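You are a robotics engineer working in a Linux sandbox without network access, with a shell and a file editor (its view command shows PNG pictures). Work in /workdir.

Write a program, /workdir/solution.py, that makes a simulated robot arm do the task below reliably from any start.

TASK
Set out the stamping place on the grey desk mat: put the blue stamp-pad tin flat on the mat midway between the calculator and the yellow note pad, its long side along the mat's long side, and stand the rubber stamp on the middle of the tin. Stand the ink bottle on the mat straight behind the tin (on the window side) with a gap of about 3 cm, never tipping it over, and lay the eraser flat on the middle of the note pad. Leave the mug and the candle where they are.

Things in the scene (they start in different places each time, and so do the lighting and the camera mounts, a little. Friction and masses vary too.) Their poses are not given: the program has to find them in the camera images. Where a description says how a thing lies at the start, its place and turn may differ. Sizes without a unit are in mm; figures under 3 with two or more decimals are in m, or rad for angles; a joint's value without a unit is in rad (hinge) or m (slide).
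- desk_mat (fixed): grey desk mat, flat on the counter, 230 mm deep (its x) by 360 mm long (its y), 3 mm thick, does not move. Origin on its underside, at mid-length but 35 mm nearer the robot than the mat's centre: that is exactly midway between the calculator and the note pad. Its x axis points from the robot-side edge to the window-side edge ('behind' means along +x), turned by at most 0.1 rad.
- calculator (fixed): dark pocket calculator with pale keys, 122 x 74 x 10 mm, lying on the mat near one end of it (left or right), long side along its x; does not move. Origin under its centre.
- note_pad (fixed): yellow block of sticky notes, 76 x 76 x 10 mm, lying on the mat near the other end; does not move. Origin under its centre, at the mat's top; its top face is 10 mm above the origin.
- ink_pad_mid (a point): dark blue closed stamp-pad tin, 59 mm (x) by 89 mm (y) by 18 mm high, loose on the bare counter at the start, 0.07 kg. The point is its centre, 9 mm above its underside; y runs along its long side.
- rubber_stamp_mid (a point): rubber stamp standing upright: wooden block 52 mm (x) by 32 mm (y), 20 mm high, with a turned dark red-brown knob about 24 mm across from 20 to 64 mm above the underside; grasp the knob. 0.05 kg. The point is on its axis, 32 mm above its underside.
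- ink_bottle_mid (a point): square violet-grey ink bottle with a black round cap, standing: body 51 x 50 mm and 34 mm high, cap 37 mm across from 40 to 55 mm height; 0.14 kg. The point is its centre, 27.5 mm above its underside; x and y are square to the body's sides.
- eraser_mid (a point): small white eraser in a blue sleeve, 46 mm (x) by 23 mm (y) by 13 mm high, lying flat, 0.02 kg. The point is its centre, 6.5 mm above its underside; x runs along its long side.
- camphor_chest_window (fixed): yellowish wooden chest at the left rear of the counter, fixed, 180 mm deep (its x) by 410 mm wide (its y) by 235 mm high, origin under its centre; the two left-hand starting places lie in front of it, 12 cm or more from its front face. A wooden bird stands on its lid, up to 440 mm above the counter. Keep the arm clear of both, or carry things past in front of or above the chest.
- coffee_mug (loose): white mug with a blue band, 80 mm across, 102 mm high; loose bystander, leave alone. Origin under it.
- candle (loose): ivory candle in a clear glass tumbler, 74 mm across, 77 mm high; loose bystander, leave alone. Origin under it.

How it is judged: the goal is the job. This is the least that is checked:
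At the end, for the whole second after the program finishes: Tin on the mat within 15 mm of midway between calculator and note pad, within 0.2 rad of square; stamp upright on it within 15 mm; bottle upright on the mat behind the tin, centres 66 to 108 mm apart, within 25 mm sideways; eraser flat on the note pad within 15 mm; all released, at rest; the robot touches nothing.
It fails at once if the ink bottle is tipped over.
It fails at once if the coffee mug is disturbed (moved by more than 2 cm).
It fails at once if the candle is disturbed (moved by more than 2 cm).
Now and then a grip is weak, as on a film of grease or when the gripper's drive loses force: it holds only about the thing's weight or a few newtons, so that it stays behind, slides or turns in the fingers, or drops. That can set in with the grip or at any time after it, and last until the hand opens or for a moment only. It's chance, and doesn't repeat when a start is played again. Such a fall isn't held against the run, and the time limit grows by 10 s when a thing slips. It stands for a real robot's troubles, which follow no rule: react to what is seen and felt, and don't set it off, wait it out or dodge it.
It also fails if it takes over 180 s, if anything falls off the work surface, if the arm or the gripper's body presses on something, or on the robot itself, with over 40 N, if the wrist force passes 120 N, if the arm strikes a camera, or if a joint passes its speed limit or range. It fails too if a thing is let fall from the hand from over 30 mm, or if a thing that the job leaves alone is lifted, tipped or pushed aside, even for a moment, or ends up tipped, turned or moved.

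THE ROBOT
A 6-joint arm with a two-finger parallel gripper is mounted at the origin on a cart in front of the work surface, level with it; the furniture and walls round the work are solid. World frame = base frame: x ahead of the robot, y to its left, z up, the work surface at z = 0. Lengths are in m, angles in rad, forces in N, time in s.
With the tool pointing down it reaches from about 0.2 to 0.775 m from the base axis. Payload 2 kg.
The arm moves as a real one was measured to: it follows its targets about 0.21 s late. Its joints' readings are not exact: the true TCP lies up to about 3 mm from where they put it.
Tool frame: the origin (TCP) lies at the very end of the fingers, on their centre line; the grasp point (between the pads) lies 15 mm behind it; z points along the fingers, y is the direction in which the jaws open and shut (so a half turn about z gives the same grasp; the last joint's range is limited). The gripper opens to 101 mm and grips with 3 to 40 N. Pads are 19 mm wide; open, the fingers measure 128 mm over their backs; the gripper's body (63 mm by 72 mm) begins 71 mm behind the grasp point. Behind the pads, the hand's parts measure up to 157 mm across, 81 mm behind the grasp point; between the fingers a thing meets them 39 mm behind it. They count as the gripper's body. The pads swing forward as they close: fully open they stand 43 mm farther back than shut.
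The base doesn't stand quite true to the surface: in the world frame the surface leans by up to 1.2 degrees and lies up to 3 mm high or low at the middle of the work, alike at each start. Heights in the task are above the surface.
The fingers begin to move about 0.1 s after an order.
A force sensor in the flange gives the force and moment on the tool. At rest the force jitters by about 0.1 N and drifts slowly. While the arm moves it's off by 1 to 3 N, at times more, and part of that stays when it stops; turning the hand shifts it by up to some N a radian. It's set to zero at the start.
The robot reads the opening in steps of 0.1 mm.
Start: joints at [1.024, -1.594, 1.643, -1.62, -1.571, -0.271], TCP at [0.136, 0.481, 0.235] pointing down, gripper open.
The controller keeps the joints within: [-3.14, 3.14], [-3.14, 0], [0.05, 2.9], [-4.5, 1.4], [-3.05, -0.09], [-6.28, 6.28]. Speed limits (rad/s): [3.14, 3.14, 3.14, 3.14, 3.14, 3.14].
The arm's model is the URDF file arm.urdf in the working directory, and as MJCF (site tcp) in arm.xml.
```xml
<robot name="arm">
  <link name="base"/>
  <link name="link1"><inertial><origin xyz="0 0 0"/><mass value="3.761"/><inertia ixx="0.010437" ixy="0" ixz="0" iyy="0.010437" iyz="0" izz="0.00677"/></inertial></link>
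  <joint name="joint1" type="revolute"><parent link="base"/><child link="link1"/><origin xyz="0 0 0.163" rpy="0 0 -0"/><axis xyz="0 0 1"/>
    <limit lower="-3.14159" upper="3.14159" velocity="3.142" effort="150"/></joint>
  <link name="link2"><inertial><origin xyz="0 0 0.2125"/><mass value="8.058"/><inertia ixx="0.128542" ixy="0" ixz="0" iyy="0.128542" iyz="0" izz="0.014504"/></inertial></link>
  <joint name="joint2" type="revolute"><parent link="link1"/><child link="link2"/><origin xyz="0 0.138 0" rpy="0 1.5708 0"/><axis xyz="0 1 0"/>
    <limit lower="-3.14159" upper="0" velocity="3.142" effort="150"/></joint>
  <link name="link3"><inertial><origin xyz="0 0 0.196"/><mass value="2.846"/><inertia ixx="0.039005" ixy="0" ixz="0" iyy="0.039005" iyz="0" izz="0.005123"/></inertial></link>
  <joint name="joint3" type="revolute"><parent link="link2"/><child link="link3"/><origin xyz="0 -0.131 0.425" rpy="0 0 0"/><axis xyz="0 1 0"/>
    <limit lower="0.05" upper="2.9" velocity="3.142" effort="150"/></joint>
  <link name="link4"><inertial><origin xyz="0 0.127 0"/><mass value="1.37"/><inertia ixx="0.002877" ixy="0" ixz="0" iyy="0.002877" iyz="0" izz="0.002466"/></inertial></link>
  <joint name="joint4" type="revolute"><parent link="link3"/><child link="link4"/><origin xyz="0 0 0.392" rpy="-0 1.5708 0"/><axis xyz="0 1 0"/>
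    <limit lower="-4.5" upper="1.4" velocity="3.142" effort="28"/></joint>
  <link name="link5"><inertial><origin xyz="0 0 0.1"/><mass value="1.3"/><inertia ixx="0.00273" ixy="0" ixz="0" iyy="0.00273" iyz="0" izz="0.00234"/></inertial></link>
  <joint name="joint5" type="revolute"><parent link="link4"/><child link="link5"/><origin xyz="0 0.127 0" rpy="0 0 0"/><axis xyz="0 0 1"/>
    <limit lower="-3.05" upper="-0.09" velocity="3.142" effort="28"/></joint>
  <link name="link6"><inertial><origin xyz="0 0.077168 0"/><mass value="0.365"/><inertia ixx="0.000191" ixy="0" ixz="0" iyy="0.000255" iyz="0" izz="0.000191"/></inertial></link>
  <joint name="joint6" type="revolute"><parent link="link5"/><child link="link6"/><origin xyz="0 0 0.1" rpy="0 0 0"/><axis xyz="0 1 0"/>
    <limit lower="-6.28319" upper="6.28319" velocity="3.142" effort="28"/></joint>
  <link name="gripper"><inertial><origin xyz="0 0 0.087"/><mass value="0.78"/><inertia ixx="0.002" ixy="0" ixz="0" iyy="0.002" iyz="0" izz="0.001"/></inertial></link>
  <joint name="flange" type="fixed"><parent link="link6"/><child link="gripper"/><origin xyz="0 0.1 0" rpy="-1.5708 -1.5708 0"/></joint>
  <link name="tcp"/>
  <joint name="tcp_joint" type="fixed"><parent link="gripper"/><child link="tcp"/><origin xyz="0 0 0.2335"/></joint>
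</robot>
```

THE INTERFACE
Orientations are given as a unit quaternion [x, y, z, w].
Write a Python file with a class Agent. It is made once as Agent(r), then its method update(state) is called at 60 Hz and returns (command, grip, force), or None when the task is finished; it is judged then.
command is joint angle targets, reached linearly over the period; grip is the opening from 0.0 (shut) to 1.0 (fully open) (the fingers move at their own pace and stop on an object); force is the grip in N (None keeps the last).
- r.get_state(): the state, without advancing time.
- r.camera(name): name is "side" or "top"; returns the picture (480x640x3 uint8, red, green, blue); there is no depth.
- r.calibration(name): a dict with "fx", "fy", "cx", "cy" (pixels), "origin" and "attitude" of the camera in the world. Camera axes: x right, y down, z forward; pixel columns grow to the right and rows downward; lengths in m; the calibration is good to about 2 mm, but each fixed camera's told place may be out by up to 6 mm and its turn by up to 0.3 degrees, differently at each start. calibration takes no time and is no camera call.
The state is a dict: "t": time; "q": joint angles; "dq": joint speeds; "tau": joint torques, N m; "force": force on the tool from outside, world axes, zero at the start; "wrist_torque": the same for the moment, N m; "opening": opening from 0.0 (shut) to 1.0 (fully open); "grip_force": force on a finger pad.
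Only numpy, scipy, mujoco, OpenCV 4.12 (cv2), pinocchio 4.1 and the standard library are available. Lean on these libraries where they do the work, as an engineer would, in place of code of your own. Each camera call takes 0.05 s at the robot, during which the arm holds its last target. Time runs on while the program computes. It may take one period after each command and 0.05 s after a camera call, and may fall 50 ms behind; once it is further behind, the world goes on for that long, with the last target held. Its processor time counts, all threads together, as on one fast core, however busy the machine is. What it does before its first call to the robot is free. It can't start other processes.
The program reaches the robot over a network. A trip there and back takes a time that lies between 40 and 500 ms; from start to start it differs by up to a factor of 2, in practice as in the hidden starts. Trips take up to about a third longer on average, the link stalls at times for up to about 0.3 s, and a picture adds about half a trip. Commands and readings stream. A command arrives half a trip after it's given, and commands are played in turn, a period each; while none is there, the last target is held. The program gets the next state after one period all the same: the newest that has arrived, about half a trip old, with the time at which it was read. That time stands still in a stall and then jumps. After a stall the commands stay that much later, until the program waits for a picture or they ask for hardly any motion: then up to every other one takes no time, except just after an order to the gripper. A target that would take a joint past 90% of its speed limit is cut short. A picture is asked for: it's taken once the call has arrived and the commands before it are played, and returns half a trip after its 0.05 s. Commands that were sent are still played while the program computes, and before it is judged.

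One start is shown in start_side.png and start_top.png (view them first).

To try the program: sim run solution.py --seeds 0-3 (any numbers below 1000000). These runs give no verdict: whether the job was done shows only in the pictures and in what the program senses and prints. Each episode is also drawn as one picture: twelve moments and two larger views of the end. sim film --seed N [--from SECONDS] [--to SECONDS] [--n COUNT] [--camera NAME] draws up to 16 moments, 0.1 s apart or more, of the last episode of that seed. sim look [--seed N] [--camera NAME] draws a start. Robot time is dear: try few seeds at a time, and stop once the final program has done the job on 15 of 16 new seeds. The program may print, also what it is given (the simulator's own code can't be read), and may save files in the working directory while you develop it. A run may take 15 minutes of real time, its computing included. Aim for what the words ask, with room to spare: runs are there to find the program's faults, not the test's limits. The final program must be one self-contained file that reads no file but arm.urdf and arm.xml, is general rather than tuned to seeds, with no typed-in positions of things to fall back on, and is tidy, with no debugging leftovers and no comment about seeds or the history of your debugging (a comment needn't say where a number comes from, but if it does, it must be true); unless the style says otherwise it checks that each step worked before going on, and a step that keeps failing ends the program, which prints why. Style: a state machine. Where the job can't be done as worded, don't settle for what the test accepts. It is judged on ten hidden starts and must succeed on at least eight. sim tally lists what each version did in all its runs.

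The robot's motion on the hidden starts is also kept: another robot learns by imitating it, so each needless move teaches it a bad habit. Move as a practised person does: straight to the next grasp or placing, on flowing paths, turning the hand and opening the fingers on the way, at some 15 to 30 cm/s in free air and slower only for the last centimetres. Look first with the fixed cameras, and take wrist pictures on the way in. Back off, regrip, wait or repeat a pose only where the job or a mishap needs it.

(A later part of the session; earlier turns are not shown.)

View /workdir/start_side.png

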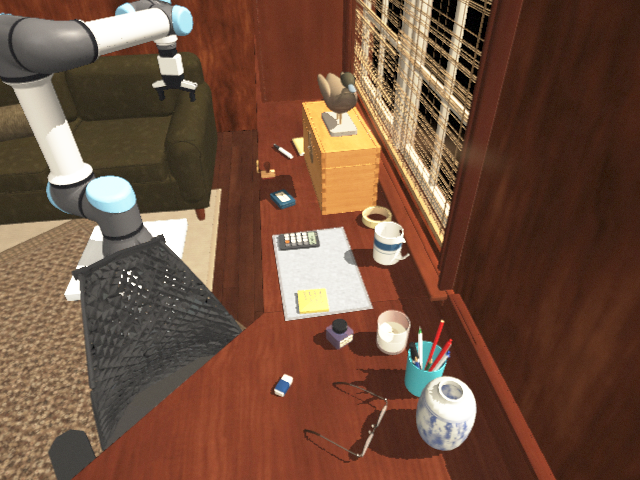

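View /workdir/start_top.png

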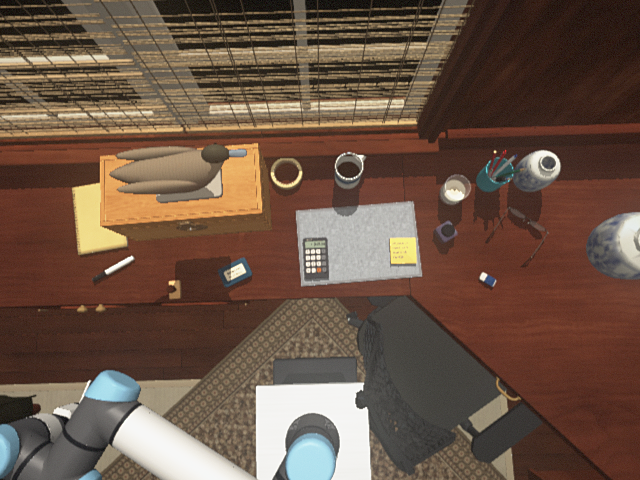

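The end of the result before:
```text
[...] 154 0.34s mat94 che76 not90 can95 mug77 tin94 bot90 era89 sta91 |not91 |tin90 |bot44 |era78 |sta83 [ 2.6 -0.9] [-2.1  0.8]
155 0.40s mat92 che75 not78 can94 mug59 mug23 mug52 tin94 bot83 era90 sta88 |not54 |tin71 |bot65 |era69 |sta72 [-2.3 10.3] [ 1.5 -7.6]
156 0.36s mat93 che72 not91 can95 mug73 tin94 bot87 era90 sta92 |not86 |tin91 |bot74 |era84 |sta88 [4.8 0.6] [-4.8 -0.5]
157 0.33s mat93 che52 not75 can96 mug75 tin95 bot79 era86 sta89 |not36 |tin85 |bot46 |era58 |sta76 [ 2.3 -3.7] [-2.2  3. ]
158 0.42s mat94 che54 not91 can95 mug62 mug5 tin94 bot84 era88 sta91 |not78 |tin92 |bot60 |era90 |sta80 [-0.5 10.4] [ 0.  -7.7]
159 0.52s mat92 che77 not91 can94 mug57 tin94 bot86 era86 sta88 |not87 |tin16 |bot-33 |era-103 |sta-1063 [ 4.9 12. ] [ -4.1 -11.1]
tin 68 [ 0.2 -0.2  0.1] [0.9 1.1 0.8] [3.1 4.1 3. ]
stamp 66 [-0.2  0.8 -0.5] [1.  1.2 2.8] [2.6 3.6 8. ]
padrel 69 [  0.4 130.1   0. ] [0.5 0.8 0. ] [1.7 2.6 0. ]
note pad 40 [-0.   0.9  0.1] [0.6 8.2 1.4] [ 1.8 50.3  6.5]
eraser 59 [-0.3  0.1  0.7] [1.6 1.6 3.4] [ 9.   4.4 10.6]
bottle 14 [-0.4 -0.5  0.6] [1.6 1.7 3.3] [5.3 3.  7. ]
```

```bash
cd /workdir; python - <<'E'
s=open('dev/probe.py').read()
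i=s.index("        Y=np.pi/2*np.sign"); j=s.index("    def update")
s=s[:i]+'''        Y=-np.pi/2; s.grip=0
        yield from s.move([.45,0,.15,Y],.4); yield from s.touch(.625,-.13,.008,Y,'plane',.004)
'''+s[j:]
open('dev/probe2.py','w').write(s.replace("; print(s.p,M)",""))
E
sim run dev/probe2.py --seeds 1-5
```

```text
seed 1: ran (8.39 s)
  peaks (forces smoothed over 0.04 s; joint_speed as a share of its limit): {'wrist_N': 18.73, 'joint_speed': 0.41}
  printed:
    plane [ 6.25e-01 -1.30e-01  6.00e-04] 0.0 6.48
seed 2: ran (8.55 s)
  peaks (forces smoothed over 0.04 s; joint_speed as a share of its limit): {'wrist_N': 25.2, 'joint_speed': 0.41}
  printed:
    plane [ 6.25e-01 -1.30e-01  6.00e-04] 0.0 6.53
seed 3: ran (8.5 s)
  peaks (forces smoothed over 0.04 s; joint_speed as a share of its limit): {'wrist_N': 23.01, 'joint_speed': 0.41}
  printed:
    plane [ 6.25e-01 -1.30e-01  6.00e-04] 0.0 6.51
seed 4: ran (8.42 s)
  peaks (forces smoothed over 0.04 s; joint_speed as a share of its limit): {'wrist_N': 18.7, 'joint_speed': 0.41}
  printed:
    plane [ 6.25e-01 -1.30e-01  6.00e-04] 0.0 6.48
seed 5: ran (8.38 s)
  peaks (forces smoothed over 0.04 s; joint_speed as a share of its limit): {'wrist_N': 17.63, 'joint_speed': 0.41}
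  printed:
    plane [ 6.25e-01 -1.30e-01  6.00e-04] 0.0 6.46
seed 1 drawn, picture: /workdir/pics/film_14_1.png
seed 2 drawn, picture: /workdir/pics/film_14_2.png
seed 3 drawn, picture: /workdir/pics/film_14_3.png
seed 4 drawn, picture: /workdir/pics/film_14_4.png
seed 5 drawn, picture: /workdir/pics/film_14_5.png
5 run
```

```bash
cd /workdir; python - <<'E'
s=open('dev/p1.py').read()
def rep(a,b):
    global s
    assert s.count(a)==1,(a,s.count(a)); s=s.replace(a,b)
rep('''    """Height of the counter, which leans a little in the base frame (measured by touch)."""
    return -0.0002 - 0.002 * xy[..., 0] + 0.0067 * xy[..., 1]''','''    """Height of the slightly leaning counter as the arm reads it, measured by touch."""
    return np.polyval([0.0024, 0.00685, -0.0014], xy[..., 1])''')
rep('''        if score < self.FAIR_SCORE:
            raise JobFailed(f"the {name}''','''        if score < self.FAIR_SCORE / 2:     # other things cover a part of it
            raise JobFailed(f"the {name}''')
rep('''        for name in ("note pad", *self.ORDER):
            pose, score = side.fit(MODELS[name], [self.seen[name]], 6, self.backdrop(name))''','''        for name in ("mat", *self.ORDER):
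            pose, score = side.fit(MODELS[name], [self.seen[name]], slack=6)''')
open('dev/p1.py','w').write(s)
E
cat > dev/p2.py <<'E'


# ---------------------------------------------------------------- arm and hand

FULL_OPENING = 0.101


def pad_retreat(opening):
    """How far behind the TCP the fingertips stand at an opening: they swing on 55 mm links."""
    link, offset = 0.055, 0.0032
    return np.sqrt(link ** 2 - offset ** 2) - np.sqrt(link ** 2 - (offset + opening / 2) ** 2)


def hand_points(opening):
    """Points on the underside of pads, knuckles, body and wrist; x runs along the jaws."""
    gap, tips = opening / MM, pad_retreat(opening) / MM
    rims = [(gap, 20, tips), (gap + 27, 20, tips), (gap + 56, 26, tips + 35), (72, 63, 86)]
    points = [(side * length / 2, share * width, z)
              for length, width, z in rims for side in (-1, 1) for share in (-0.5, 0, 0.5)]
    return np.vstack([MM * np.array(points), turned((120, 270))])


class Arm:
    """Kinematics for a hand that points down."""

    def __init__(self):
        self.model = mujoco.MjModel.from_xml_path("arm.xml")
        self.data = mujoco.MjData(self.model)
        self.tcp = self.data.site("tcp")

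    def forward(self, joints):
        self.data.qpos[:] = joints
        mujoco.mj_kinematics(self.model, self.data)
        mujoco.mj_comPos(self.model, self.data)
        return self.tcp.xpos.copy(), self.tcp.xmat.reshape(3, 3).copy()

    def hand(self, joints):
        position, axes = self.forward(joints)
        return np.r_[position, np.arctan2(axes[1, 1], axes[0, 1])]

    def solve(self, hand, joints):
        """The joint angles for a hand pose, from those of a pose nearby."""
        c, s = heading(hand[3])
        wanted = np.array([[-s, c, 0], [c, s, 0], [0, 0, -1]])
        jacobian = np.zeros((6, 6))
        for _ in range(20):
            position, axes = self.forward(joints)
            error = np.r_[hand[:3] - position, Rotation.from_matrix(wanted @ axes.T).as_rotvec()]
            if np.abs(error).max() < 1e-5:
                return joints
            mujoco.mj_jacSite(self.model, self.data, jacobian[:3], jacobian[3:], self.tcp.id)
            joints = joints + np.clip(np.linalg.solve(jacobian, error), -0.3, 0.3)
        raise JobFailed(f"{np.round(hand[:3], 3)} is out of reach")

    def sight_gap(self, joints, eye, point):
        """How near the arm's centre line comes to the line of sight from eye to point."""
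        position, _ = self.forward(joints)
        chain = np.vstack([self.data.xpos[1:], position])
        offsets = np.linspace(chain[:-1], chain[1:], 10).reshape(-1, 3) - point
        sight = (eye - point) / np.linalg.norm(eye - point)
        return np.linalg.norm(np.cross(offsets, sight), axis=1).min()


# ---------------------------------------------------------------- planning

@dataclass
class Hold:
    """How a thing is held."""
    width: float
    tip_height: float       # of the fingertips above its underside
    force: float
    jaws: float | None      # their direction in the thing's frame; None on a round part


HOLDS = {
    "tin": Hold(0.059, 0.003, 15.0, 0.0),
    "bottle": Hold(0.037, 0.037, 25.0, None),
    "eraser": Hold(0.023, 0.002, 12.0, np.pi / 2),
    "stamp": Hold(0.024, 0.038, 18.0, None),
}
RELEASE_PLAY = 0.006        # between each pad and the thing on letting go
ROOM = 0.015                # clearance that is aimed for
LEAST_ROOM = 0.002
CARRY_HEIGHT = 0.045


@dataclass
class Transfer:
    """The grasp chosen for moving one thing."""
    name: str
    pick: np.ndarray        # hand pose
    opening: float          # on the way in
    turn: float             # of hand and thing on the way to the goal

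    @property
    def hold(self):
        return HOLDS[self.name]

    @property
    def lift(self):
        """How far the hand goes straight up or down for the fingers to clear the thing."""
        return MODELS[self.name].size[2] - self.hold.tip_height + 0.008

    def place(self, scene):
        return hand_on(self.name, scene.goal(self.name), self.pick[3] + self.turn)


def hand_on(name, pose, jaws):
    """The hand pose that holds a thing standing at a pose."""
    hold = HOLDS[name]
    return np.r_[pose[:2], pose[2] + hold.tip_height - pad_retreat(hold.width), jaws]


def clearance(points, hands, obstacles):
    world = transform(points, hands)
    return min(obstacle.distance(world).min() for obstacle in obstacles)


def plan_transfer(scene, name, jaws_now):
    """The grasp with room round the fingers and the least turning, or None if there is none."""
    hold, pose, goal = HOLDS[name], scene.pose(name), scene.goal(name)
    obstacles, turn = scene.obstacles(without=name), scene.turn_needed(name)
    if hold.jaws is None:
        directions = jaws_now + np.linspace(-np.pi / 2, np.pi / 2, 13)
    else:
        directions = [jaws_now + wrap(pose[3] + hold.jaws - jaws_now, np.pi)]
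    releasing = hand_points(hold.width + 2 * RELEASE_PLAY)
    options = []
    for play in (0.013, 0.010, 0.007):
        opening = hold.width + 2 * play
        reaching = hand_points(opening)
        for jaws in directions:
            if abs(jaws) > 1.2 * np.pi:     # keeps the last joint within its range
                jaws -= np.copysign(np.pi, jaws)
            pick = hand_on(name, pose, jaws)
            room = min(clearance(reaching, pick, obstacles),
                       clearance(releasing, hand_on(name, goal, jaws + turn), obstacles))
            cost = abs(jaws - jaws_now) - 300 * min(play, room) - 60 * min(room, ROOM)
            if room > LEAST_ROOM:
                options.append((cost, Transfer(name, pick, opening, turn)))
    return min(options, key=lambda option: option[0])[1] if options else None


def arch(start, goal, rise, drop, cruise, bow):
    """Hand poses that go straight up by rise, over in one curve and straight down by drop.
    The curve keeps at or above cruise and bends by bow along x. Also returns the curve alone."""
    up, rounding = np.array([0, 0, 1.0]), 0.02
    first, last = start[:3] + rise * up, goal[:3] + drop * up
    corners = np.array([first + rounding * up * (rise > 0), last + rounding * up * (drop > 0)])
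    corners[:, 2] = np.maximum(corners[:, 2], cruise)
    near = 0.05 / max(np.linalg.norm((goal - start)[:2]), 0.15)
    shares = np.array([0, near, 0.5, 1 - near, 1])[:, None]
    over = corners[0] + shares * (corners[1] - corners[0]) + np.sin(np.pi * shares) * [bow, 0, 0]
    knots = np.r_[0, 0, np.linspace(0, 1, 6), 1, 1]
    curve = BSpline(knots, np.vstack([first, over, last]), 2)(np.linspace(0, 1, 120))
    share = path_length(curve) / max(path_length(curve)[-1], 1e-9)
    curve = np.c_[curve, start[3] + (goal[3] - start[3]) * share ** 2 * (3 - 2 * share)]
    return np.vstack([start, curve, goal]), curve


def plan_route(start, goal, rise, drop, points, obstacles, lowest=0.0):
    """The lowest and straightest arch on which the given points of the hand keep clear."""
    needed = min(ROOM, *(clearance(points, end + [0, 0, height, 0], obstacles) - MM
                         for end, height in ((start, rise), (goal, drop))))
    shapes = product((0, 0.02, 0.04, 0.06, 0.08, 0.11, 0.14), (0, -0.025, 0.025, -0.05, -0.08))
    best_room, best_path = LEAST_ROOM, None
    for height, bow in sorted(shapes, key=lambda shape: shape[0] + 0.7 * abs(shape[1])):
        path, curve = arch(start, goal, rise, drop, lowest + height, bow)
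        room = clearance(points, curve[::2], obstacles)
        if room >= needed:
            return path
        if room > best_room:
            best_room, best_path = room, path
    if best_path is None:
        raise JobFailed("there is no clear way for the hand")
    return best_path


def path_length(path):
    return np.r_[0, np.cumsum(np.linalg.norm(np.diff(path, axis=0), axis=1))]


def resample(values, known, wanted):
    return np.stack([np.interp(wanted, known, column) for column in values.T], 1)


def pace(path, landing_speed):
    """One hand pose per period along a path: brisk in free air, easing into bends and the end."""
    top_speed, acceleration, metres_per_radian, step = 0.28, 0.9, 0.11, MM / 2
    length = path_length(path * [1, 1, 1, metres_per_radian])
    along = np.linspace(0, length[-1], int(length[-1] / step) + 3)
    step = max(along[1], 1e-9)
    poses = resample(path, length, along)
    direction = np.gradient(poses[:, :3], step, axis=0)
    bend = np.linalg.norm(gaussian_filter1d(direction, 8, axis=0, order=1), axis=1) / step
    limit = np.minimum(np.sqrt(acceleration / (bend + 1e-6)), top_speed)
    limit = np.minimum(limit, landing_speed + 4 * (along[-1] - along)) ** 2
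    limit[[0, -1]] = 0
    gain = 2 * acceleration * along
    speed = np.sqrt(np.maximum(1e-12, np.minimum(
        np.minimum.accumulate(limit - gain) + gain,
        np.minimum.accumulate((limit + gain)[::-1])[::-1] - gain)))
    times = np.r_[0, np.cumsum(2 * step / (speed[1:] + speed[:-1]))]
    ticks = np.arange(-4, np.ceil(times[-1] * RATE) + 5) / RATE
    return gaussian_filter1d(resample(poses, times, ticks), 2, axis=0, mode="nearest", radius=4)


def anticipate(poses):
    """Commands that make up for the arm's lag, except downward, so that no corner is cut."""
    lead = 0.1 * RATE * gaussian_filter1d(np.gradient(poses, axis=0), 2, axis=0)
    lead[:, 2] = np.maximum(lead[:, 2], 0)
    lead[-1] = 0
    return poses + lead


# ---------------------------------------------------------------- the state machine

class State(Enum):
    SURVEY = auto()     # find everything with both cameras
    CHOOSE = auto()     # pick the next thing and its grasp
    REACH = auto()
    GRIP = auto()       # meanwhile, look at what was set down before
    CARRY = auto()
    SET_DOWN = auto()
    RELEASE = auto()
    RECOVER = auto()    # get the hand clear after a slip, miss or knock
    INSPECT = auto()    # draw back out of the camera's way and look at everything
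    DONE = auto()


class Agent:
    """Each state is a generator that yields once per period and returns the next state."""
    MAX_ATTEMPTS = 5    # for each thing
    TOUCH_FORCE, KNOCK_FORCE = 2.0, 12.0

    def __init__(self, robot):
        self.arm = Arm()
        self.robot = robot
        self.cameras = {name: Camera(robot.calibration(name)) for name in ("top", "side")}
        self.reading = robot.get_state()
        self.joints = np.array(self.reading["q"])
        self.hand = self.arm.hand(self.joints)
        self.opening, self.force = FULL_OPENING, None
        self.scene = self.transfer = None
        self.free_force = 0.0       # upward force read with the hand in free air
        self.attempts = dict.fromkeys(Scene.ORDER, 0)
        self.unchecked = {}         # things set down but not yet seen there, with the hand's pose
        self.machine = self.run()

    def update(self, state):
        self.reading = state
        try:
            next(self.machine)
        except StopIteration:
            return None
        return self.joints, self.opening / FULL_OPENING, self.force

    def run(self):
        handlers = {State.SURVEY: self.survey, State.CHOOSE: self.choose, State.REACH: self.reach,
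                    State.GRIP: self.grip, State.CARRY: self.carry, State.SET_DOWN: self.set_down,
                    State.RELEASE: self.release, State.RECOVER: self.recover,
                    State.INSPECT: self.inspect}
        state = State.SURVEY
        try:
            while state is not State.DONE:
                state = yield from handlers[state]()
            print("Done: tin, bottle, eraser and stamp were all seen in place.")
        except JobFailed as reason:
            print(f"Stopped in {state.name}: {reason}.")

    # ---- states

    def survey(self):
        self.scene = Scene(self.view("top"), self.view("side"))
        yield
        return State.CHOOSE

    def choose(self):
        waiting = [name for name in Scene.ORDER if not self.scene.in_place(name)]
        if not waiting:
            return State.INSPECT
        if "tin" in waiting:
            waiting = [name for name in waiting if name != "stamp"]
        for name in waiting:
            self.transfer = plan_transfer(self.scene, name, self.hand[3])
            if self.transfer:
                break
        else:
            raise JobFailed(f"there is no room for the fingers round the {waiting[0]}")
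        self.attempts[name] += 1
        if self.attempts[name] > self.MAX_ATTEMPTS:
            raise JobFailed(f"the {name} is not in place after {self.MAX_ATTEMPTS} attempts")
        yield
        return State.REACH

    def reach(self):
        transfer, obstacles = self.transfer, self.scene.obstacles()
        rise = self.rise_needed(obstacles)
        path = plan_route(self.hand, transfer.pick, rise, transfer.lift,
                          hand_points(transfer.opening), obstacles)
        if not (yield from self.follow(path, 0.04, self.knocked, transfer.opening, rise)):
            return self.mishap(f"the hand met something on its way to the {transfer.name}")
        yield from self.pause(0.15)
        return State.GRIP

    def grip(self):
        name, hold = self.transfer.name, self.transfer.hold
        self.opening, self.force = 0.0, hold.force
        yield from self.pause(0.1)
        if self.unchecked:
            self.look_for(list(self.unchecked))
        if not (yield from self.wait_for(self.gripped, 1.2)):
            return self.mishap(f"no firm grip on the {name}")
        if name == "stamp" and not self.scene.in_place("tin"):
            return self.mishap("the tin is not ready for the stamp")
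        return State.CARRY

    def carry(self):
        transfer, scene = self.transfer, self.scene
        pose, size = scene.pose(transfer.name), MODELS[transfer.name].size
        in_hand = np.r_[0, 0, (pose - transfer.pick)[2:]]
        underside = size * list(product((-0.5, 0, 0.5), (-0.5, 0, 0.5), [0]))
        points = np.vstack([hand_points(transfer.hold.width), transform(underside, in_hand)])
        path = plan_route(self.hand, transfer.place(scene), transfer.lift, 0.015, points,
                          scene.obstacles(without=transfer.name), CARRY_HEIGHT - in_hand[2])
        arrived = yield from self.follow(path, 0.015, lambda: self.slipped() or self.knocked())
        if self.slipped():
            return self.mishap(f"the {transfer.name} slipped")
        if not arrived:
            return self.mishap(f"the {transfer.name} touched down early")
        return State.SET_DOWN

    def set_down(self):
        """Feel for the support, creeping on down if the arm has settled without meeting it."""
        lowest = self.hand[2] - 0.002
        for _ in range(2 * RATE):
            if self.pressed() > self.TOUCH_FORCE or self.slipped():
                break
            if self.felt_hand()[2] - self.hand[2] < 1.5 * MM and self.hand[2] > lowest:
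                self.command(self.hand - [0, 0, 0.002 / RATE, 0])
            yield
        return State.RELEASE

    def release(self):
        name, width = self.transfer.name, self.transfer.hold.width
        self.opening = width + 2 * RELEASE_PLAY
        if not (yield from self.wait_for(lambda: self.felt_opening() > width + 0.003, 2.0)):
            raise JobFailed(f"the fingers do not let go of the {name}")
        yaw = self.scene.pose(name)[3] + self.transfer.turn
        self.scene.expect(name, np.r_[self.scene.goal(name)[:3], yaw])
        self.unchecked[name] = self.hand
        return State.CHOOSE

    def recover(self):
        """Stop pressing, let go of anything still held where it stands, and lift the hand."""
        felt = self.felt_hand()
        if self.knocked():
            yield from self.glide(felt + [0, 0, MM, 0], 0.1)
        if not self.slipped() or self.felt_opening() > self.transfer.hold.width:
            self.opening = self.transfer.opening
            yield from self.wait_for(lambda: self.felt_opening() > self.opening - 0.01, 1.5)
        self.opening = self.transfer.opening
        yield from self.glide(np.r_[self.hand[:2], max(self.hand[2], 0.11), self.hand[3]], 0.5)
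        return State.INSPECT

    def inspect(self):
        obstacles = self.scene.obstacles()
        path = plan_route(self.hand, self.lookout(), self.rise_needed(obstacles), 0.0,
                          hand_points(self.opening), obstacles)
        if not (yield from self.follow(path, 0.2, self.knocked)):
            raise JobFailed("the hand met something while drawing back")
        yield from self.pause(0.1)
        for _ in range(3):
            missing = self.look_for(Scene.ORDER)
            if not missing:
                return State.DONE if all(map(self.scene.in_place, Scene.ORDER)) else State.CHOOSE
            yield from self.pause(0.3)
        raise JobFailed(f"the {missing[0]} is nowhere to be seen right way up")

    def mishap(self, what):
        print(f"{self.reading['t']:.1f} s: {what}; looking again.")
        return State.RECOVER

    # ---- sensing

    def view(self, name):
        return View(self.cameras[name], self.robot.camera(name))

    def look_for(self, names):
        """Update some things' poses from a new picture; returns those not found."""
        view, missing = self.view("top"), []
        for name in names:
            hand = self.unchecked.pop(name, None)
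            if not self.scene.locate(view, name):
                missing.append(name)
            elif hand is not None:
                self.scene.alignment.saw_placed(self.scene.seen[name], hand)
        return missing

    def felt_hand(self):
        felt = self.arm.hand(self.reading["q"])
        felt[3] = self.hand[3] + wrap(felt[3] - self.hand[3], 2 * np.pi)
        return felt

    def felt_opening(self):
        return self.reading["opening"] * FULL_OPENING

    def pressed(self):
        return self.reading["force"][2] - self.free_force

    def knocked(self):
        return self.pressed() > self.KNOCK_FORCE

    def gripped(self):
        hold = self.transfer.hold
        return (abs(self.felt_opening() - hold.width) < 0.003
                and self.reading["grip_force"] > 0.6 * hold.force)

    def slipped(self):
        return self.felt_opening() < self.transfer.hold.width - 0.004

    # ---- moving

    def rise_needed(self, obstacles):
        """How far the hand must go straight up to be clear of what is between the fingers."""
        tips = self.hand[2] + pad_retreat(self.opening)
        return max([0.0] + [solid.pose[2] + solid.size[2] + 0.008 - tips for solid in obstacles
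                            if solid.outline_distance(self.hand) < 0])

    def lookout(self):
        """The nearest hand pose from which the arm hides nothing that matters."""
        spots = [self.scene.pose(name)[:3] for name in Scene.ORDER] + [self.hand[:3] * [1, 1, 0]]
        eye, best_gap, best = self.cameras["top"].origin, -1.0, self.hand
        for distance, angle in product(np.arange(0.1, 0.31, 0.03), (0, -0.5, 0.5, -1, 1, -1.5, 1.5)):
            hand = np.r_[self.hand[:2] - distance * heading(angle), 0.13, self.hand[3]]
            if hand[0] > 0.3 and 0.34 < np.linalg.norm(hand[:2]) < 0.6:
                joints = self.arm.solve(hand, self.joints)
                gap = min(self.arm.sight_gap(joints, eye, spot) for spot in spots)
                if gap > 0.11:
                    return hand
                if gap > best_gap:
                    best_gap, best = gap, hand
        return best

    def command(self, hand):
        self.hand, self.joints = hand, self.arm.solve(hand, self.joints)

    def follow(self, path, landing_speed, stop, opening=None, rise=0.0):
        """Move along a path, setting the opening after the rise; False if stop cut it short."""
        poses = pace(path, landing_speed)
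        for pose, command in zip(poses, anticipate(poses)):
            under_way = np.linalg.norm((self.felt_hand() - path[0])[:3]) > 0.003
            if under_way and stop():
                return False
            if opening is not None and np.linalg.norm((pose - path[0])[:3]) >= rise:
                self.opening = opening
            self.free_force += np.clip(0.1 * self.pressed(), -0.1, 0.1)
            self.command(command)
            yield
        return True

    def glide(self, goal, seconds):
        start = self.hand
        for share in np.linspace(0, 1, round(seconds * RATE) + 1)[1:]:
            self.command(start + (goal - start) * np.sin(share * np.pi / 2))
            yield

    def pause(self, seconds):
        for _ in range(round(seconds * RATE)):
            yield

    def wait_for(self, condition, seconds):
        """Hold still until a condition is met; False if the robot's clock runs out first."""
        deadline = self.reading["t"] + seconds
        while not condition():
            if self.reading["t"] > deadline:
                return False
            yield
        return True
E
cat dev/p1.py dev/p2.py > solution.py
python - <<'E'
s=open('/workdir/solution.py').read()
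a='''            return np.r_[tin[:2] + distance * heading(midway[3]), midway[2:]]'''
s=s.replace('''        midway, tin = self.midway(self.pose("mat")), self.pose("tin")
''','''        midway = self.midway(self.pose("mat"))
''').replace(a,'''            tin = self.pose("tin") if self.in_place("tin") else midway
'''+a)
open('/workdir/solution.py','w').write(s)
E
cat > dev/dry.py <<'E'
# offline dry run: real perception on saved starts, toy lagging arm, things assumed to land where put
import os; os.environ['OMP_NUM_THREADS']='1'; os.environ['OPENBLAS_NUM_THREADS']='1'
import sys,pickle,time,glob,re; sys.path[:0]=['.']
import solution as S; from solution import *
np.set_printoptions(precision=2,suppress=True,linewidth=200)
for s in sorted(int(re.findall(r'\d+',f)[0]) for f in glob.glob('data/s*.pkl')):
    d=pickle.load(open(f'data/s{s}.pkl','rb'))
    st=dict(t=0,q=np.array([1.024,-1.594,1.643,-1.62,-1.571,-.271]),force=np.zeros(3),opening=1,grip_force=0)
    class R:
        calibration=lambda s,n:d[n+'_cal']; camera=lambda s,n:d[n]; get_state=lambda s:st
    out=[]
    class A(Agent):
        def look_for(s,n): s.unchecked={}; return []
        def set_down(s):
            yield from s.pause(.4); return State.RELEASE
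        def grip(s):
            t=s.transfer; o=s.scene.obstacles(t.name)
            out.append('%s p%.0f r%.0f/%.0f'%(t.name[:3],(t.opening-t.hold.width)*500,1e3*clearance(hand_points(t.opening),t.pick,o),1e3*clearance(hand_points(t.hold.width+.012),t.place(s.scene),o)))
            return (yield from super().grip())
        def follow(s,p,*a):
            out.append('z%.0f'%(1e3*p[60,2])); return (yield from super().follow(p,*a))
    S.print=lambda m:out.append(m if m[0]!='D' else '')
    a=A(R()); Q=[];cp=[]
    while True:
        t=time.process_time(); c=a.update(st); cp.append(time.process_time()-t)
        if c is None: break
        Q.append(c[0]); st=dict(st,t=st['t']+1/60,q=st['q']+.1*(c[0]-st['q']),opening=c[1] if c[1]>0 else a.transfer.hold.width/.101,grip_force=30)
    Q=np.array(Q); print(s,'%.1fs'%st['t'],'v%.1f'%(np.abs(np.diff(Q,axis=0)).max()*60),'q6 %.1f'%np.abs(Q[:,5]).max(),'cpu%.0f'%(1e3*max(cp[1:])),*out)
E
python dev/dry.py
```

```text
0 27.3s v1.0 q6 2.1 cpu16 z135 tin p13 r58/67 z37 z55 bot p13 r51/22 z78 z59 era p13 r42/4 z46 z67 sta p13 r180/27 z88 z118 
1 26.1s v1.7 q6 3.5 cpu16 z135 tin p13 r51/68 z37 z55 bot p13 r21/22 z79 z58 era p13 r61/4 z46 z67 sta p13 r48/38 z88 z118 
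2 25.5s v1.3 q6 2.2 cpu16 z137 tin p13 r40/67 z37 z55 bot p13 r49/22 z79 z56 era p13 r19/4 z46 z67 sta p13 r141/26 z88 z118 
3 23.1s v1.7 q6 3.5 cpu16 z137 tin p13 r19/67 z77 z53 bot p13 r37/22 z78 z56 era p13 r52/4 z46 z69 sta p13 r35/33 z90 z118 
4 27.7s v1.6 q6 2.2 cpu16 z135 tin p13 r80/67 z37 z55 bot p13 r75/22 z118 z56 era p13 r40/4 z46 z70 sta p13 r88/40 z90 z118 
5 25.9s v0.9 q6 2.3 cpu16 z135 tin p13 r20/68 z37 z55 bot p13 r81/22 z78 z56 era p13 r96/4 z45 z69 sta p13 r61/36 z90 z118 
6 27.0s v1.1 q6 2.2 cpu16 z135 tin p13 r68/68 z37 z55 bot p13 r27/22 z118 z56 era p7 r6/4 z45 z68 sta p13 r55/27 z90 z118 
7 25.7s v1.1 q6 2.5 cpu16 z135 tin p13 r55/67 z37 z53 bot p13 r143/22 z78 z69 era p13 r85/4 z85 z69 sta p13 r47/28 z90 z118 
99 24.9s v1.1 q6 2.4 cpu16 z137 tin p13 r50/68 z37 z53 bot p13 r28/22 z78 z56 era p13 r174/4 z45 z69 sta p13 r96/28 z91 z118 
100 23.0s v1.2 q6 2.7 cpu16 z137 tin p13 r74/68 z77 z52 bot p13 r81/22 z78 z56 era p13 r73/4 z45 z68 sta p13 r91/32 z89 z118 
101 22.8s v1.4 q6 4.0 cpu16 z137 tin p10 r11/68 z77 z54 bot p13 r23/22 z78 z56 era p13 r18/4 z46 z67 sta p13 r54/40 z88 z118 
102 25.9s v1.7 q6 2.2 cpu16 z135 tin p13 r103/67 z37 z55 bot p13 r96/22 z79 z58 era p13 r90/4 z46 z68 sta p13 r29/40 z88 z118 
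103 25.0s v1.7 q6 1.4 cpu16 z137 tin p13 r51/68 z37 z52 bot p13 r57/22 z78 z56 era p13 r174/4 z45 z69 sta p13 r75/40 z90 z118 
104 24.0s v1.1 q6 2.6 cpu16 z137 tin p13 r28/68 z77 z53 bot p13 r91/22 z78 z56 era p13 r121/4 z45 z68 sta p13 r39/28 z90 z118 
105 25.2s v1.0 q6 3.7 cpu16 z135 tin p13 r29/67 z37 z53 bot p13 r122/22 z78 z58 era p13 r71/4 z46 z70 sta p13 r73/40 z91 z118 
106 24.5s v1.1 q6 2.6 cpu15 z138 tin p13 r37/68 z37 z53 bot p13 r75/22 z78 z59 era p13 r39/4 z45 z66 sta p13 r141/27 z88 z118 
107 24.1s v1.7 q6 3.7 cpu16 z137 tin p13 r56/67 z37 z53 bot p13 r60/22 z78 z56 era p13 r55/4 z46 z70 sta p13 r60/38 z91 z118 
108 24.7s v1.3 q6 2.0 cpu16 z137 tin p13 r65/67 z37 z55 bot p13 r63/22 z79 z56 era p13 r65/4 z46 z67 sta p13 r78/40 z88 z118 
109 26.4s v1.5 q6 3.3 cpu18 z135 tin p13 r30/68 z37 z56 bot p13 r56/22 z118 z56 era p13 r72/4 z45 z68 sta p13 r89/33 z90 z118 
110 22.8s v0.9 q6 2.1 cpu16 z137 tin p10 r13/68 z77 z54 bot p13 r35/22 z78 z56 era p13 r67/4 z45 z66 sta p13 r52/39 z88 z118 
111 22.5s v1.9 q6 3.8 cpu16 z137 tin p13 r39/68 z77 z54 bot p13 r59/22 z78 z56 era p13 r50/4 z45 z66 sta p13 r69/38 z88 z118 
112 27.0s v1.4 q6 2.5 cpu16 z135 tin p13 r67/68 z37 z53 bot p13 r72/22 z78 z68 era p13 r66/4 z85 z68 sta p13 r48/27 z90 z118 
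113 26.1s v1.2 q6 3.9 cpu16 z135 tin p13 r15/67 z37 z55 bot p13 r93/22 z79 z58 era p13 r78/4 z46 z67 sta p13 r67/40 z88 z118 
114 24.3s v0.8 q6 3.4 cpu16 z137 tin p13 r19/68 z37 z52 bot p13 r73/22 z78 z59 era p13 r58/4 z45 z66 sta p13 r97/30 z88 z118 
115 25.9s v1.5 q6 3.6 cpu16 z135 tin p13 r13/67 z37 z55 bot p13 r71/22 z78 z56 era p13 r90/4 z46 z70 sta p13 r82/33 z90 z118 
116 25.6s v1.2 q6 2.8 cpu16 z135 tin p13 r117/67 z37 z55 bot p13 r96/22 z118 z56 era p13 r26/4 z46 z69 sta p13 r55/27 z90 z118 
117 25.8s v1.0 q6 3.4 cpu23 z139 tin p13 r21/67 z37 z53 bot p13 r83/22 z78 z80 era p13 r18/4 z85 z69 sta p13 r42/36 z90 z118 
118 25.9s v1.2 q6 2.6 cpu16 z135 tin p13 r66/67 z37 z55 bot p13 r38/22 z118 z56 era p13 r28/4 z46 z69 sta p13 r30/27 z89 z118 
119 26.0s v1.0 q6 2.3 cpu16 z135 tin p13 r20/68 z37 z55 bot p13 r63/22 z79 z58 era p13 r88/4 z45 z66 sta p13 r54/33 z88 z118 
120 24.0s v1.2 q6 2.5 cpu16 z137 tin p13 r73/68 z37 z53 bot p13 r34/22 z78 z59 era p13 r66/4 z45 z66 sta p13 r103/38 z88 z118 
121 24.0s v1.6 q6 3.6 cpu16 z137 tin p7 r6/67 z57 z54 bot p13 r39/22 z78 z56 era p13 r50/4 z46 z67 sta p13 r65/35 z88 z118 
122 25.8s v1.1 q6 3.4 cpu16 z135 tin p13 r35/68 z37 z55 bot p13 r62/22 z79 z58 era p13 r77/4 z45 z66 sta p13 r45/36 z88 z118 
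123 25.8s v1.3 q6 3.2 cpu16 z135 tin p10 r10/67 z37 z54 bot p13 r34/22 z78 z59 era p13 r32/4 z46 z67 sta p13 r74/30 z88 z118 
124 26.7s v1.1 q6 3.5 cpu15 z135 tin p13 r41/68 z37 z53 bot p13 r27/22 z78 z58 era p13 r60/4 z45 z69 sta p13 r27/38 z91 z118 
125 24.3s v0.8 q6 2.0 cpu16 z137 tin p13 r65/67 z77 z54 bot p13 r84/22 z78 z56 era p13 r46/4 z46 z67 sta p13 r62/36 z88 z118 
126 24.3s v1.4 q6 2.6 cpu16 z137 tin p13 r32/68 z37 z53 bot p13 r40/22 z78 z59 era p13 r26/4 z45 z67 sta p13 r71/27 z88 z118 
127 26.2s v1.1 q6 2.5 cpu16 z135 tin p13 r28/68 z37 z54 bot p13 r48/22 z78 z56 era p13 r64/4 z45 z69 sta p13 r23/40 z91 z118 
128 17.5s v1.6 q6 3.4 cpu30 z135 tin p13 r21/68 z37 z33 era p13 r67/4 z45 z68 sta p13 r18/40 z90 Stopped in CHOOSE: there is no room for the fingers round the bottle.
129 25.8s v1.8 q6 2.6 cpu16 z135 tin p13 r24/68 z37 z55 bot p13 r62/22 z79 z58 era p13 r73/4 z46 z67 sta p13 r65/40 z88 z118 
130 23.3s v1.9 q6 4.3 cpu16 z137 tin p13 r30/68 z37 z55 bot p13 r34/22 z98 z56 era p13 r39/4 z45 z66 sta p13 r166/40 z88 z118 
131 26.1s v1.1 q6 2.7 cpu15 z135 tin p13 r61/68 z37 z53 bot p13 r104/22 z78 z58 era p13 r45/4 z45 z69 sta p13 r89/27 z91 z118 
132 25.7s v1.7 q6 3.6 cpu18 z135 tin p13 r32/68 z37 z55 bot p13 r24/22 z118 z56 era p13 r63/4 z45 z68 sta p13 r36/37 z90 z118 
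133 7.4s v1.1 q6 1.0 cpu20 z137 era p13 r84/4 z46 Stopped in CHOOSE: there is no room for the fingers round the tin.
134 18.9s v1.3 q6 3.7 cpu16 z135 tin p13 r98/68 z37 z53 bot p13 r58/22 z78 z58 era p13 r13/4 z45 Stopped in CHOOSE: there is no room for the fingers round the stamp.
135 26.4s v1.7 q6 3.9 cpu16 z135 tin p13 r24/68 z37 z54 bot p13 r71/22 z78 z56 era p13 r85/4 z45 z69 sta p13 r47/38 z91 z118 
136 26.2s v1.1 q6 2.5 cpu16 z135 tin p13 r24/67 z37 z55 bot p13 r75/22 z118 z56 era p13 r50/4 z46 z69 sta p13 r68/40 z90 z118 
137 26.3s v1.2 q6 2.6 cpu16 z135 tin p13 r87/68 z37 z55 bot p13 r71/22 z78 z56 era p13 r24/4 z45 z69 sta p13 r66/32 z91 z118 
138 12.9s v1.2 q6 2.4 cpu18 z157 bot p13 r117/38 z78 z56 era p13 r38/4 z46 Stopped in CHOOSE: there is no room for the fingers round the tin.
139 24.2s v1.4 q6 2.5 cpu16 z135 tin p13 r73/67 z37 z53 bot p13 r189/22 z78 z68 era p13 r47/4 z46 z69 sta p13 r62/38 z90 z118 
140 24.1s v1.3 q6 2.5 cpu16 z137 tin p13 r30/68 z37 z53 bot p13 r34/22 z78 z59 era p13 r29/4 z45 z66 sta p13 r71/38 z88 z118 
141 11.3s v0.7 q6 2.0 cpu17 z158 bot p13 r65/27 z78 z56 era p13 r45/4 z46 Stopped in CHOOSE: there is no room for the fingers round the tin.
142 27.2s v1.3 q6 2.6 cpu16 z135 tin p13 r13/68 z37 z53 bot p13 r74/22 z78 z68 era p13 r65/4 z85 z68 sta p13 r73/38 z90 z118 
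143 25.8s v1.7 q6 4.2 cpu28 z137 tin p13 r25/67 z37 z55 bot p13 r14/22 z188 z56 era p13 r64/4 z46 z67 sta p13 r63/40 z88 z118 
144 11.8s v1.3 q6 2.3 cpu17 z157 bot p13 r49/45 z78 z58 era p13 r44/4 z46 Stopped in CHOOSE: there is no room for the fingers round the tin.
145 26.1s v1.7 q6 2.5 cpu16 z135 tin p13 r22/67 z37 z55 bot p13 r60/22 z79 z58 era p13 r73/4 z46 z67 sta p13 r82/40 z88 z118 
146 24.5s v1.0 q6 3.4 cpu16 z137 tin p13 r39/67 z37 z55 bot p13 r34/22 z79 z56 era p13 r41/4 z46 z67 sta p13 r46/32 z88 z118 
147 23.9s v1.6 q6 2.9 cpu16 z137 tin p13 r31/68 z37 z53 bot p13 r21/22 z78 z59 era p13 r80/4 z45 z67 sta p13 r56/27 z88 z118 
148 26.2s v1.3 q6 3.1 cpu16 z135 tin p13 r40/67 z37 z54 bot p13 r86/22 z78 z56 era p13 r156/4 z46 z70 sta p13 r102/38 z91 z118 
149 25.2s v1.0 q6 2.2 cpu16 z137 tin p13 r57/67 z37 z55 bot p13 r54/22 z79 z56 era p13 r108/4 z46 z67 sta p13 r68/38 z88 z118 
150 26.0s v0.9 q6 2.4 cpu16 z135 tin p13 r22/68 z37 z56 bot p13 r18/22 z118 z56 era p13 r72/4 z45 z68 sta p13 r89/29 z90 z118 
151 22.9s v0.8 q6 2.4 cpu16 z137 tin p13 r67/68 z77 z53 bot p13 r46/22 z78 z56 era p13 r138/4 z45 z68 sta p13 r48/31 z89 z118 
152 25.8s v1.2 q6 2.8 cpu16 z135 tin p13 r86/68 z37 z54 bot p13 r81/22 z78 z56 era p13 r39/4 z45 z69 sta p13 r99/28 z91 z118 
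153 24.0s v1.2 q6 2.6 cpu16 z137 tin p13 r37/67 z37 z53 bot p13 r46/22 z78 z56 era p13 r60/4 z46 z70 sta p13 r21/40 z90 z118 
154 17.6s v1.8 q6 1.7 cpu18 z135 tin p13 r39/67 z37 z54 bot p13 r51/22 z78 z81 sta p13 r52/27 z88 Stopped in CHOOSE: there is no room for the fingers round the eraser.
155 25.0s v1.2 q6 3.5 cpu16 z138 tin p13 r55/67 z77 z52 bot p13 r88/22 z78 z56 era p13 r108/4 z46 z70 sta p13 r96/30 z90 z118 
156 22.9s v1.2 q6 2.5 cpu16 z137 tin p13 r12/67 z37 z52 bot p13 r29/22 z78 z58 era p13 r52/4 z46 z67 sta p13 r57/37 z88 z118 
157 18.5s v1.0 q6 2.7 cpu18 z135 tin p13 r59/67 z37 z55 bot p13 r40/22 z78 z81 sta p13 r59/27 z88 Stopped in CHOOSE: there is no room for the fingers round the eraser.
158 26.8s v1.6 q6 4.3 cpu16 z135 tin p13 r42/67 z37 z55 bot p13 r68/22 z78 z56 era p13 r162/4 z46 z70 sta p13 r22/40 z91 z118 
159 27.1s v1.2 q6 3.2 cpu16 z149 tin p13 r13/68 z57 z54 bot p13 r102/22 z78 z59 era p13 r95/4 z46 z67 sta p13 r46/28 z88 z118
```

```bash
cd /workdir; cat > dev/ch.py <<'E'
import os; os.environ['OMP_NUM_THREADS']='1'; os.environ['OPENBLAS_NUM_THREADS']='1'
import sys,pickle,glob,re; sys.path[:0]=['.']
from solution import *
np.set_printoptions(precision=3,suppress=True,linewidth=200)
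A=[];N=sorted(int(re.findall(r'\d+',f)[0]) for f in glob.glob('data/s*.pkl'))
for s in N:
    d=pickle.load(open(f'data/s{s}.pkl','rb')); sc=Scene(*[View(Camera(d[n+'_cal']),d[n]) for n in ('top','side')])
    A.append([sc.seen[n] for n in ('chest','mug','candle','mat')])
A=np.array(A); print(A.min(0),np.median(A,0),A.max(0),sep='\n')
for s,a in zip(N,A):
    if np.abs(a[0]-np.median(A,0)[0])[:2].max()>.012: print(s,a[0])
E
python dev/ch.py
```

```text
[[ 0.631  0.287  0.001 -0.025]
 [ 0.726 -0.242 -0.003  0.   ]
 [ 0.567 -0.46  -0.004  0.   ]
 [ 0.535 -0.213 -0.003 -0.101]]
[[ 0.679  0.311  0.001  0.057]
 [ 0.758 -0.138 -0.002  0.   ]
 [ 0.694 -0.401 -0.004  0.   ]
 [ 0.574 -0.121 -0.002 -0.003]]
[[ 0.694  0.32   0.001  0.184]
 [ 0.771 -0.064 -0.002  0.   ]
 [ 0.736 -0.361 -0.004  0.   ]
 [ 0.595 -0.07  -0.002  0.098]]
0 [0.648 0.305 0.001 0.131]
1 [0.664 0.312 0.001 0.14 ]
3 [0.649 0.304 0.001 0.088]
104 [0.652 0.304 0.001 0.15 ]
106 [0.662 0.31  0.001 0.081]
110 [0.648 0.308 0.001 0.13 ]
112 [0.657 0.31  0.001 0.091]
117 [0.634 0.302 0.001 0.11 ]
118 [0.652 0.312 0.001 0.089]
121 [0.635 0.3   0.001 0.149]
123 [0.659 0.31  0.001 0.072]
124 [0.666 0.306 0.001 0.184]
126 [0.654 0.31  0.001 0.104]
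127 [0.654 0.31  0.001 0.147]
128 [0.654 0.31  0.001 0.073]
132 [0.642 0.295 0.001 0.109]
133 [0.637 0.287 0.001 0.13 ]
134 [0.653 0.291 0.001 0.096]
138 [0.631 0.304 0.001 0.141]
139 [ 0.694  0.315  0.001 -0.01 ]
140 [0.644 0.313 0.001 0.113]
141 [0.657 0.307 0.001 0.1  ]
142 [0.692 0.315 0.001 0.05 ]
143 [0.637 0.293 0.001 0.12 ]
144 [0.635 0.306 0.001 0.137]
146 [0.65  0.297 0.001 0.183]
148 [0.692 0.316 0.001 0.048]
149 [0.665 0.314 0.001 0.16 ]
150 [0.693 0.314 0.001 0.048]
153 [0.646 0.293 0.001 0.149]
154 [0.64  0.29  0.001 0.069]
156 [0.654 0.311 0.001 0.082]
157 [0.649 0.293 0.001 0.104]
158 [0.655 0.307 0.001 0.146]
```

```bash
cd /workdir; cat > dev/edlib.py <<'E'
class Ed:
    def __init__(s): s.s=open('/workdir/solution.py').read()
    def rep(s,a,b):
        assert s.s.count(a)==1,(a,s.s.count(a)); s.s=s.s.replace(a,b)
    def between(s,a,b,new):
        i=s.s.index(a); j=s.s.index(b,i); s.s=s.s[:i]+new+s.s[j:]
    def save(s): open('/workdir/solution.py','w').write(s.s)
E
PYTHONPATH=dev python - <<'E'
from edlib import *
e=Ed()
e.between('    "chest": Model','    "note pad": Model','''    "chest": Model(MM * np.array([180, 410, 440]), np.pi,      # as high as the bird on it
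                   [], [Key(hues(22, 46, 0.3), 0.41, 0.0)]),
''')
e.between('    def find_large','    def find_foot','''    def find_mat(self):
        model = MODELS["mat"]
        cells = tuple(int(size / self.CELL) | 1 for size in model.size[1::-1])
        filled = cv2.blur(self.colour_map(model.keys[0]), cells, borderType=cv2.BORDER_CONSTANT)
        column, row = cv2.minMaxLoc(filled)[3]
        xy = self.GRID[row, column]
        guesses = [np.r_[xy, counter_height(xy), yaw] for yaw in (-0.07, 0, 0.07)]
        pose, score = self.fit(model, guesses, slack=8)
        if score < self.FAIR_SCORE:
            raise JobFailed("the mat is not to be seen")
        return pose

    def find_chest(self):
        """The chest's pose from the lines where its front and right faces meet the counter."""
        model = MODELS["chest"]
        depth, width = model.size[:2]
        mask = self.colour_map(model.keys[0]).astype(np.uint8)
        mask = cv2.morphologyEx(mask, cv2.MORPH_CLOSE, np.ones((3, 3), np.uint8))
        mask = cv2.morphologyEx(mask, cv2.MORPH_OPEN, np.ones((9, 9), np.uint8))
        labels = cv2.connectedComponents(mask)[1]
        areas = np.bincount(labels.ravel(), mask.ravel()) * self.CELL ** 2
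        if areas.max() < depth * width / 2:
            raise JobFailed("the chest is not to be seen")
        blob, xs, ys = labels == areas.argmax(), self.GRID[:, 0, 0], self.GRID[0, :, 1]
        columns = np.flatnonzero(blob.any(0))[:int(width / self.CELL)]
        rows = np.flatnonzero(blob[:, columns].any(1))[:int(depth / self.CELL)]
        front = np.c_[xs[blob[:, columns].argmax(0)], ys[columns]]
        right = np.c_[xs[rows], ys[blob[rows].argmax(1)]]
        yaw = -np.arctan(theilslopes(*front.T)[0])
        back, left = heading(yaw), heading(yaw + np.pi / 2)
        centre = ((np.median(front @ back) + depth / 2) * back
                  + (np.median(right @ left) + width / 2) * left)
        return np.r_[centre, 0, yaw]

''')
e.rep('''{name: top.find_large(name) for name in ("mat", "chest")}   # uncorrected''','''{"mat": top.find_mat(), "chest": top.find_chest()}  # poses before alignment''')
e.rep('import Rotation\n','import Rotation\nfrom scipy.stats import theilslopes\n')
e.save()
E
python dev/ch.py; python dev/dry.py > dev/dry.txt; grep -c . dev/dry.txt; grep -E "Stop|p7|p10|z1[5-9]" dev/dry.txt
cat > dev/mk.sh <<'E'
cat solution.py - > dev/logged.py <<'X'

import pickle
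_A=Agent
class Agent(_A):
    def __init__(s,r):
        s.log=[];s.pics=[];s.nm=''; super().__init__(r); np.set_printoptions(precision=1,suppress=True)
    def view(s,n):
        v=super().view(n); s.pics.append((n,s.reading['t'],v.picture)); return v
    def look_for(s,names):
        m=super().look_for(names); c=s.scene
        print('  look %.1f'%s.reading['t'],*['%s %s %.0fdeg'%(n,1e3*(c.pose(n)-c.goal(n))[:2],np.degrees(c.turn_needed(n))) for n in names],'shift',1e3*c.alignment.shift(c.seen['mat'])[:2],m or ''); return m
    def update(s,st):
        c=super().update(st)
        if c is not None:
            s.log.append((st,s.machine.gi_yieldfrom.__name__,s.transfer and s.transfer.name,s.hand.copy(),s.felt_hand(),s.opening,s.pressed()))
        else:
            k=int(s.cameras['top'].origin[0]*1e9%1e6); print('  log',k,'end',*['%s %.1f'%(n,1e3*np.linalg.norm((s.scene.pose(n)-s.scene.goal(n))[:2])) for n in Scene.ORDER])
            pickle.dump((s.log,s.pics,{n:s.robot.calibration(n) for n in s.cameras},s.scene.seen),open('/workdir/data/run_%d.pkl'%k,'wb'))
        return c
X
E
sh dev/mk.sh
```

```text
[[ 0.681  0.313  0.     0.037]
 [ 0.726 -0.242 -0.003  0.   ]
 [ 0.567 -0.46  -0.004  0.   ]
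 [ 0.535 -0.213 -0.003 -0.101]]
[[ 0.687  0.319  0.     0.051]
 [ 0.758 -0.138 -0.002  0.   ]
 [ 0.694 -0.401 -0.004  0.   ]
 [ 0.574 -0.121 -0.002 -0.003]]
[[ 0.692  0.325  0.     0.061]
 [ 0.771 -0.064 -0.002  0.   ]
 [ 0.736 -0.361 -0.004  0.   ]
 [ 0.595 -0.07  -0.002  0.098]]
69
6 27.0s v1.1 q6 2.2 cpu16 z135 tin p13 r68/68 z37 z55 bot p13 r27/22 z118 z56 era p7 r6/4 z45 z68 sta p13 r55/27 z90 z118 
123 25.7s v1.3 q6 3.2 cpu16 z135 tin p10 r10/67 z37 z54 bot p13 r61/22 z78 z59 era p13 r64/4 z46 z67 sta p13 r74/30 z88 z118
```

```bash
cd /workdir; sim tally | tail -3; sh dev/mk.sh; sim run dev/logged.py --seeds 0-2
```

```text
version 2, dev/probe.py: 1 runs, on seeds 0; peak wrist force 79 N, highest fall 0 mm, largest shift of a thing to be left alone 0 mm
version 3, dev/probe2.py: 5 runs, on seeds 1-5; peak wrist force 25 N, highest fall 0 mm, largest shift of a thing to be left alone 0 mm
The program as it stands hasn't run.
seed 0: ran (36.27 s, 1.66 s of it while the program computed)
  peaks (forces smoothed over 0.04 s; joint_speed as a share of its limit): {'wrist_N': 8.51, 'joint_speed': 0.3}
  printed:
      look 11.8 tin [ 1.6 -0.5] -1deg shift [-5.1 -1.1] 
      look 18.8 bottle [-0.7 -2.4] 1deg shift [-5.2 -1. ] 
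      look 25.9 eraser [-0.1 -3.2] 0deg shift [-5.3  0.1] 
      look 31.6 tin [ 1.6 -0.5] -1deg bottle [-0.7 -2.4] 1deg eraser [-0.1 -3.2] 0deg stamp [2.4 1.2] 0deg shift [-5.4  0.6] ['tin', 'bottle']
      look 32.8 tin [ 1.6 -0.5] -1deg bottle [-0.7 -2.4] 1deg eraser [-0.1 -3.1] 0deg stamp [2.4 1.1] 0deg shift [-5.4  0.6] ['tin', 'bottle']
      look 33.8 tin [ 1.6 -0.5] -1deg bottle [-0.7 -2.4] 1deg eraser [-0.1 -3.2] 0deg stamp [2.4 1.1] 0deg shift [-5.4  0.6] ['tin', 'bottle']
    Stopped in INSPECT: the tin is nowhere to be seen right way up.
      log 774633 end tin 1.7 bottle 2.5 eraser 3.2 stamp 2.7
seed 1: ran (33.81 s, 1.91 s of it while the program computed)
  peaks (forces smoothed over 0.04 s; joint_speed as a share of its limit): {'wrist_N': 9.66, 'joint_speed': 0.52}
  printed:
      look 11.7 tin [ 0.4 -0.8] -0deg shift [ 3.1 -7.6] 
      look 18.8 bottle [-1.2  1.3] 5deg shift [ 3.7 -8.3] 
      look 24.8 eraser [ 1.  -1.3] 0deg shift [ 3.8 -7.7] 
      look 29.4 tin [ 0.4 -0.8] -0deg bottle [-1.2  1.3] 5deg eraser [ 1.1 -1.2] 0deg stamp [0.8 1.2] 0deg shift [ 3.7 -8.2] ['tin']
      look 30.4 tin [ 0.4 -0.8] -0deg bottle [-1.3  0.8] 2deg eraser [ 1.1 -1.3] 0deg stamp [0.8 1.1] 0deg shift [ 3.7 -8.2] ['tin']
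      look 31.3 tin [ 0.4 -0.8] -0deg bottle [-1.3  0.8] 2deg eraser [ 1.  -1.2] 0deg stamp [0.8 1.2] 0deg shift [ 3.7 -8.2] ['tin']
    Stopped in INSPECT: the tin is nowhere to be seen right way up.
      log 536681 end tin 0.9 bottle 1.5 eraser 1.6 stamp 1.4
seed 2: ran (30.67 s, 0.76 s of it while the program computed)
  peaks (forces smoothed over 0.04 s; joint_speed as a share of its limit): {'wrist_N': 11.29, 'joint_speed': 0.39}
  printed:
      look 11.0 tin [2.2 0.8] -0deg shift [-6.1 -0.8] 
      look 17.7 bottle [-390.4 -258.4] 33deg shift [-6.1 -0.8] 
      look 24.7 eraser [-0.2  1.6] 0deg shift [-6.2 -0.9] 
    25.9 s: no firm grip on the bottle; looking again.
      look 26.7 tin [2.1 0.7] -0deg bottle [-390.4 -258.3] 33deg eraser [-0.2  1.5] 0deg stamp [ -80.  -344.3] 0deg shift [-6.2 -0.9] ['bottle']
      look 27.5 tin [2.2 0.8] -0deg bottle [-390.4 -258.3] 33deg eraser [-0.2  1.5] 0deg stamp [ -80.  -344.3] 0deg shift [-6.2 -0.9] ['bottle']
      look 28.3 tin [2.2 0.7] -0deg bottle [-390.4 -258.3] 33deg eraser [-0.2  1.6] 0deg stamp [ -80.  -344.3] 0deg shift [-6.2 -0.9] ['bottle']
    Stopped in INSPECT: the bottle is nowhere to be seen right way up.
      log 899156 end tin 2.3 bottle 468.1 eraser 1.6 stamp 353.5
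seed 0 drawn, picture: /workdir/pics/film_17_0.png
seed 1 drawn, picture: /workdir/pics/film_17_1.png
seed 2 drawn, picture: /workdir/pics/film_17_2.png
3 run
```

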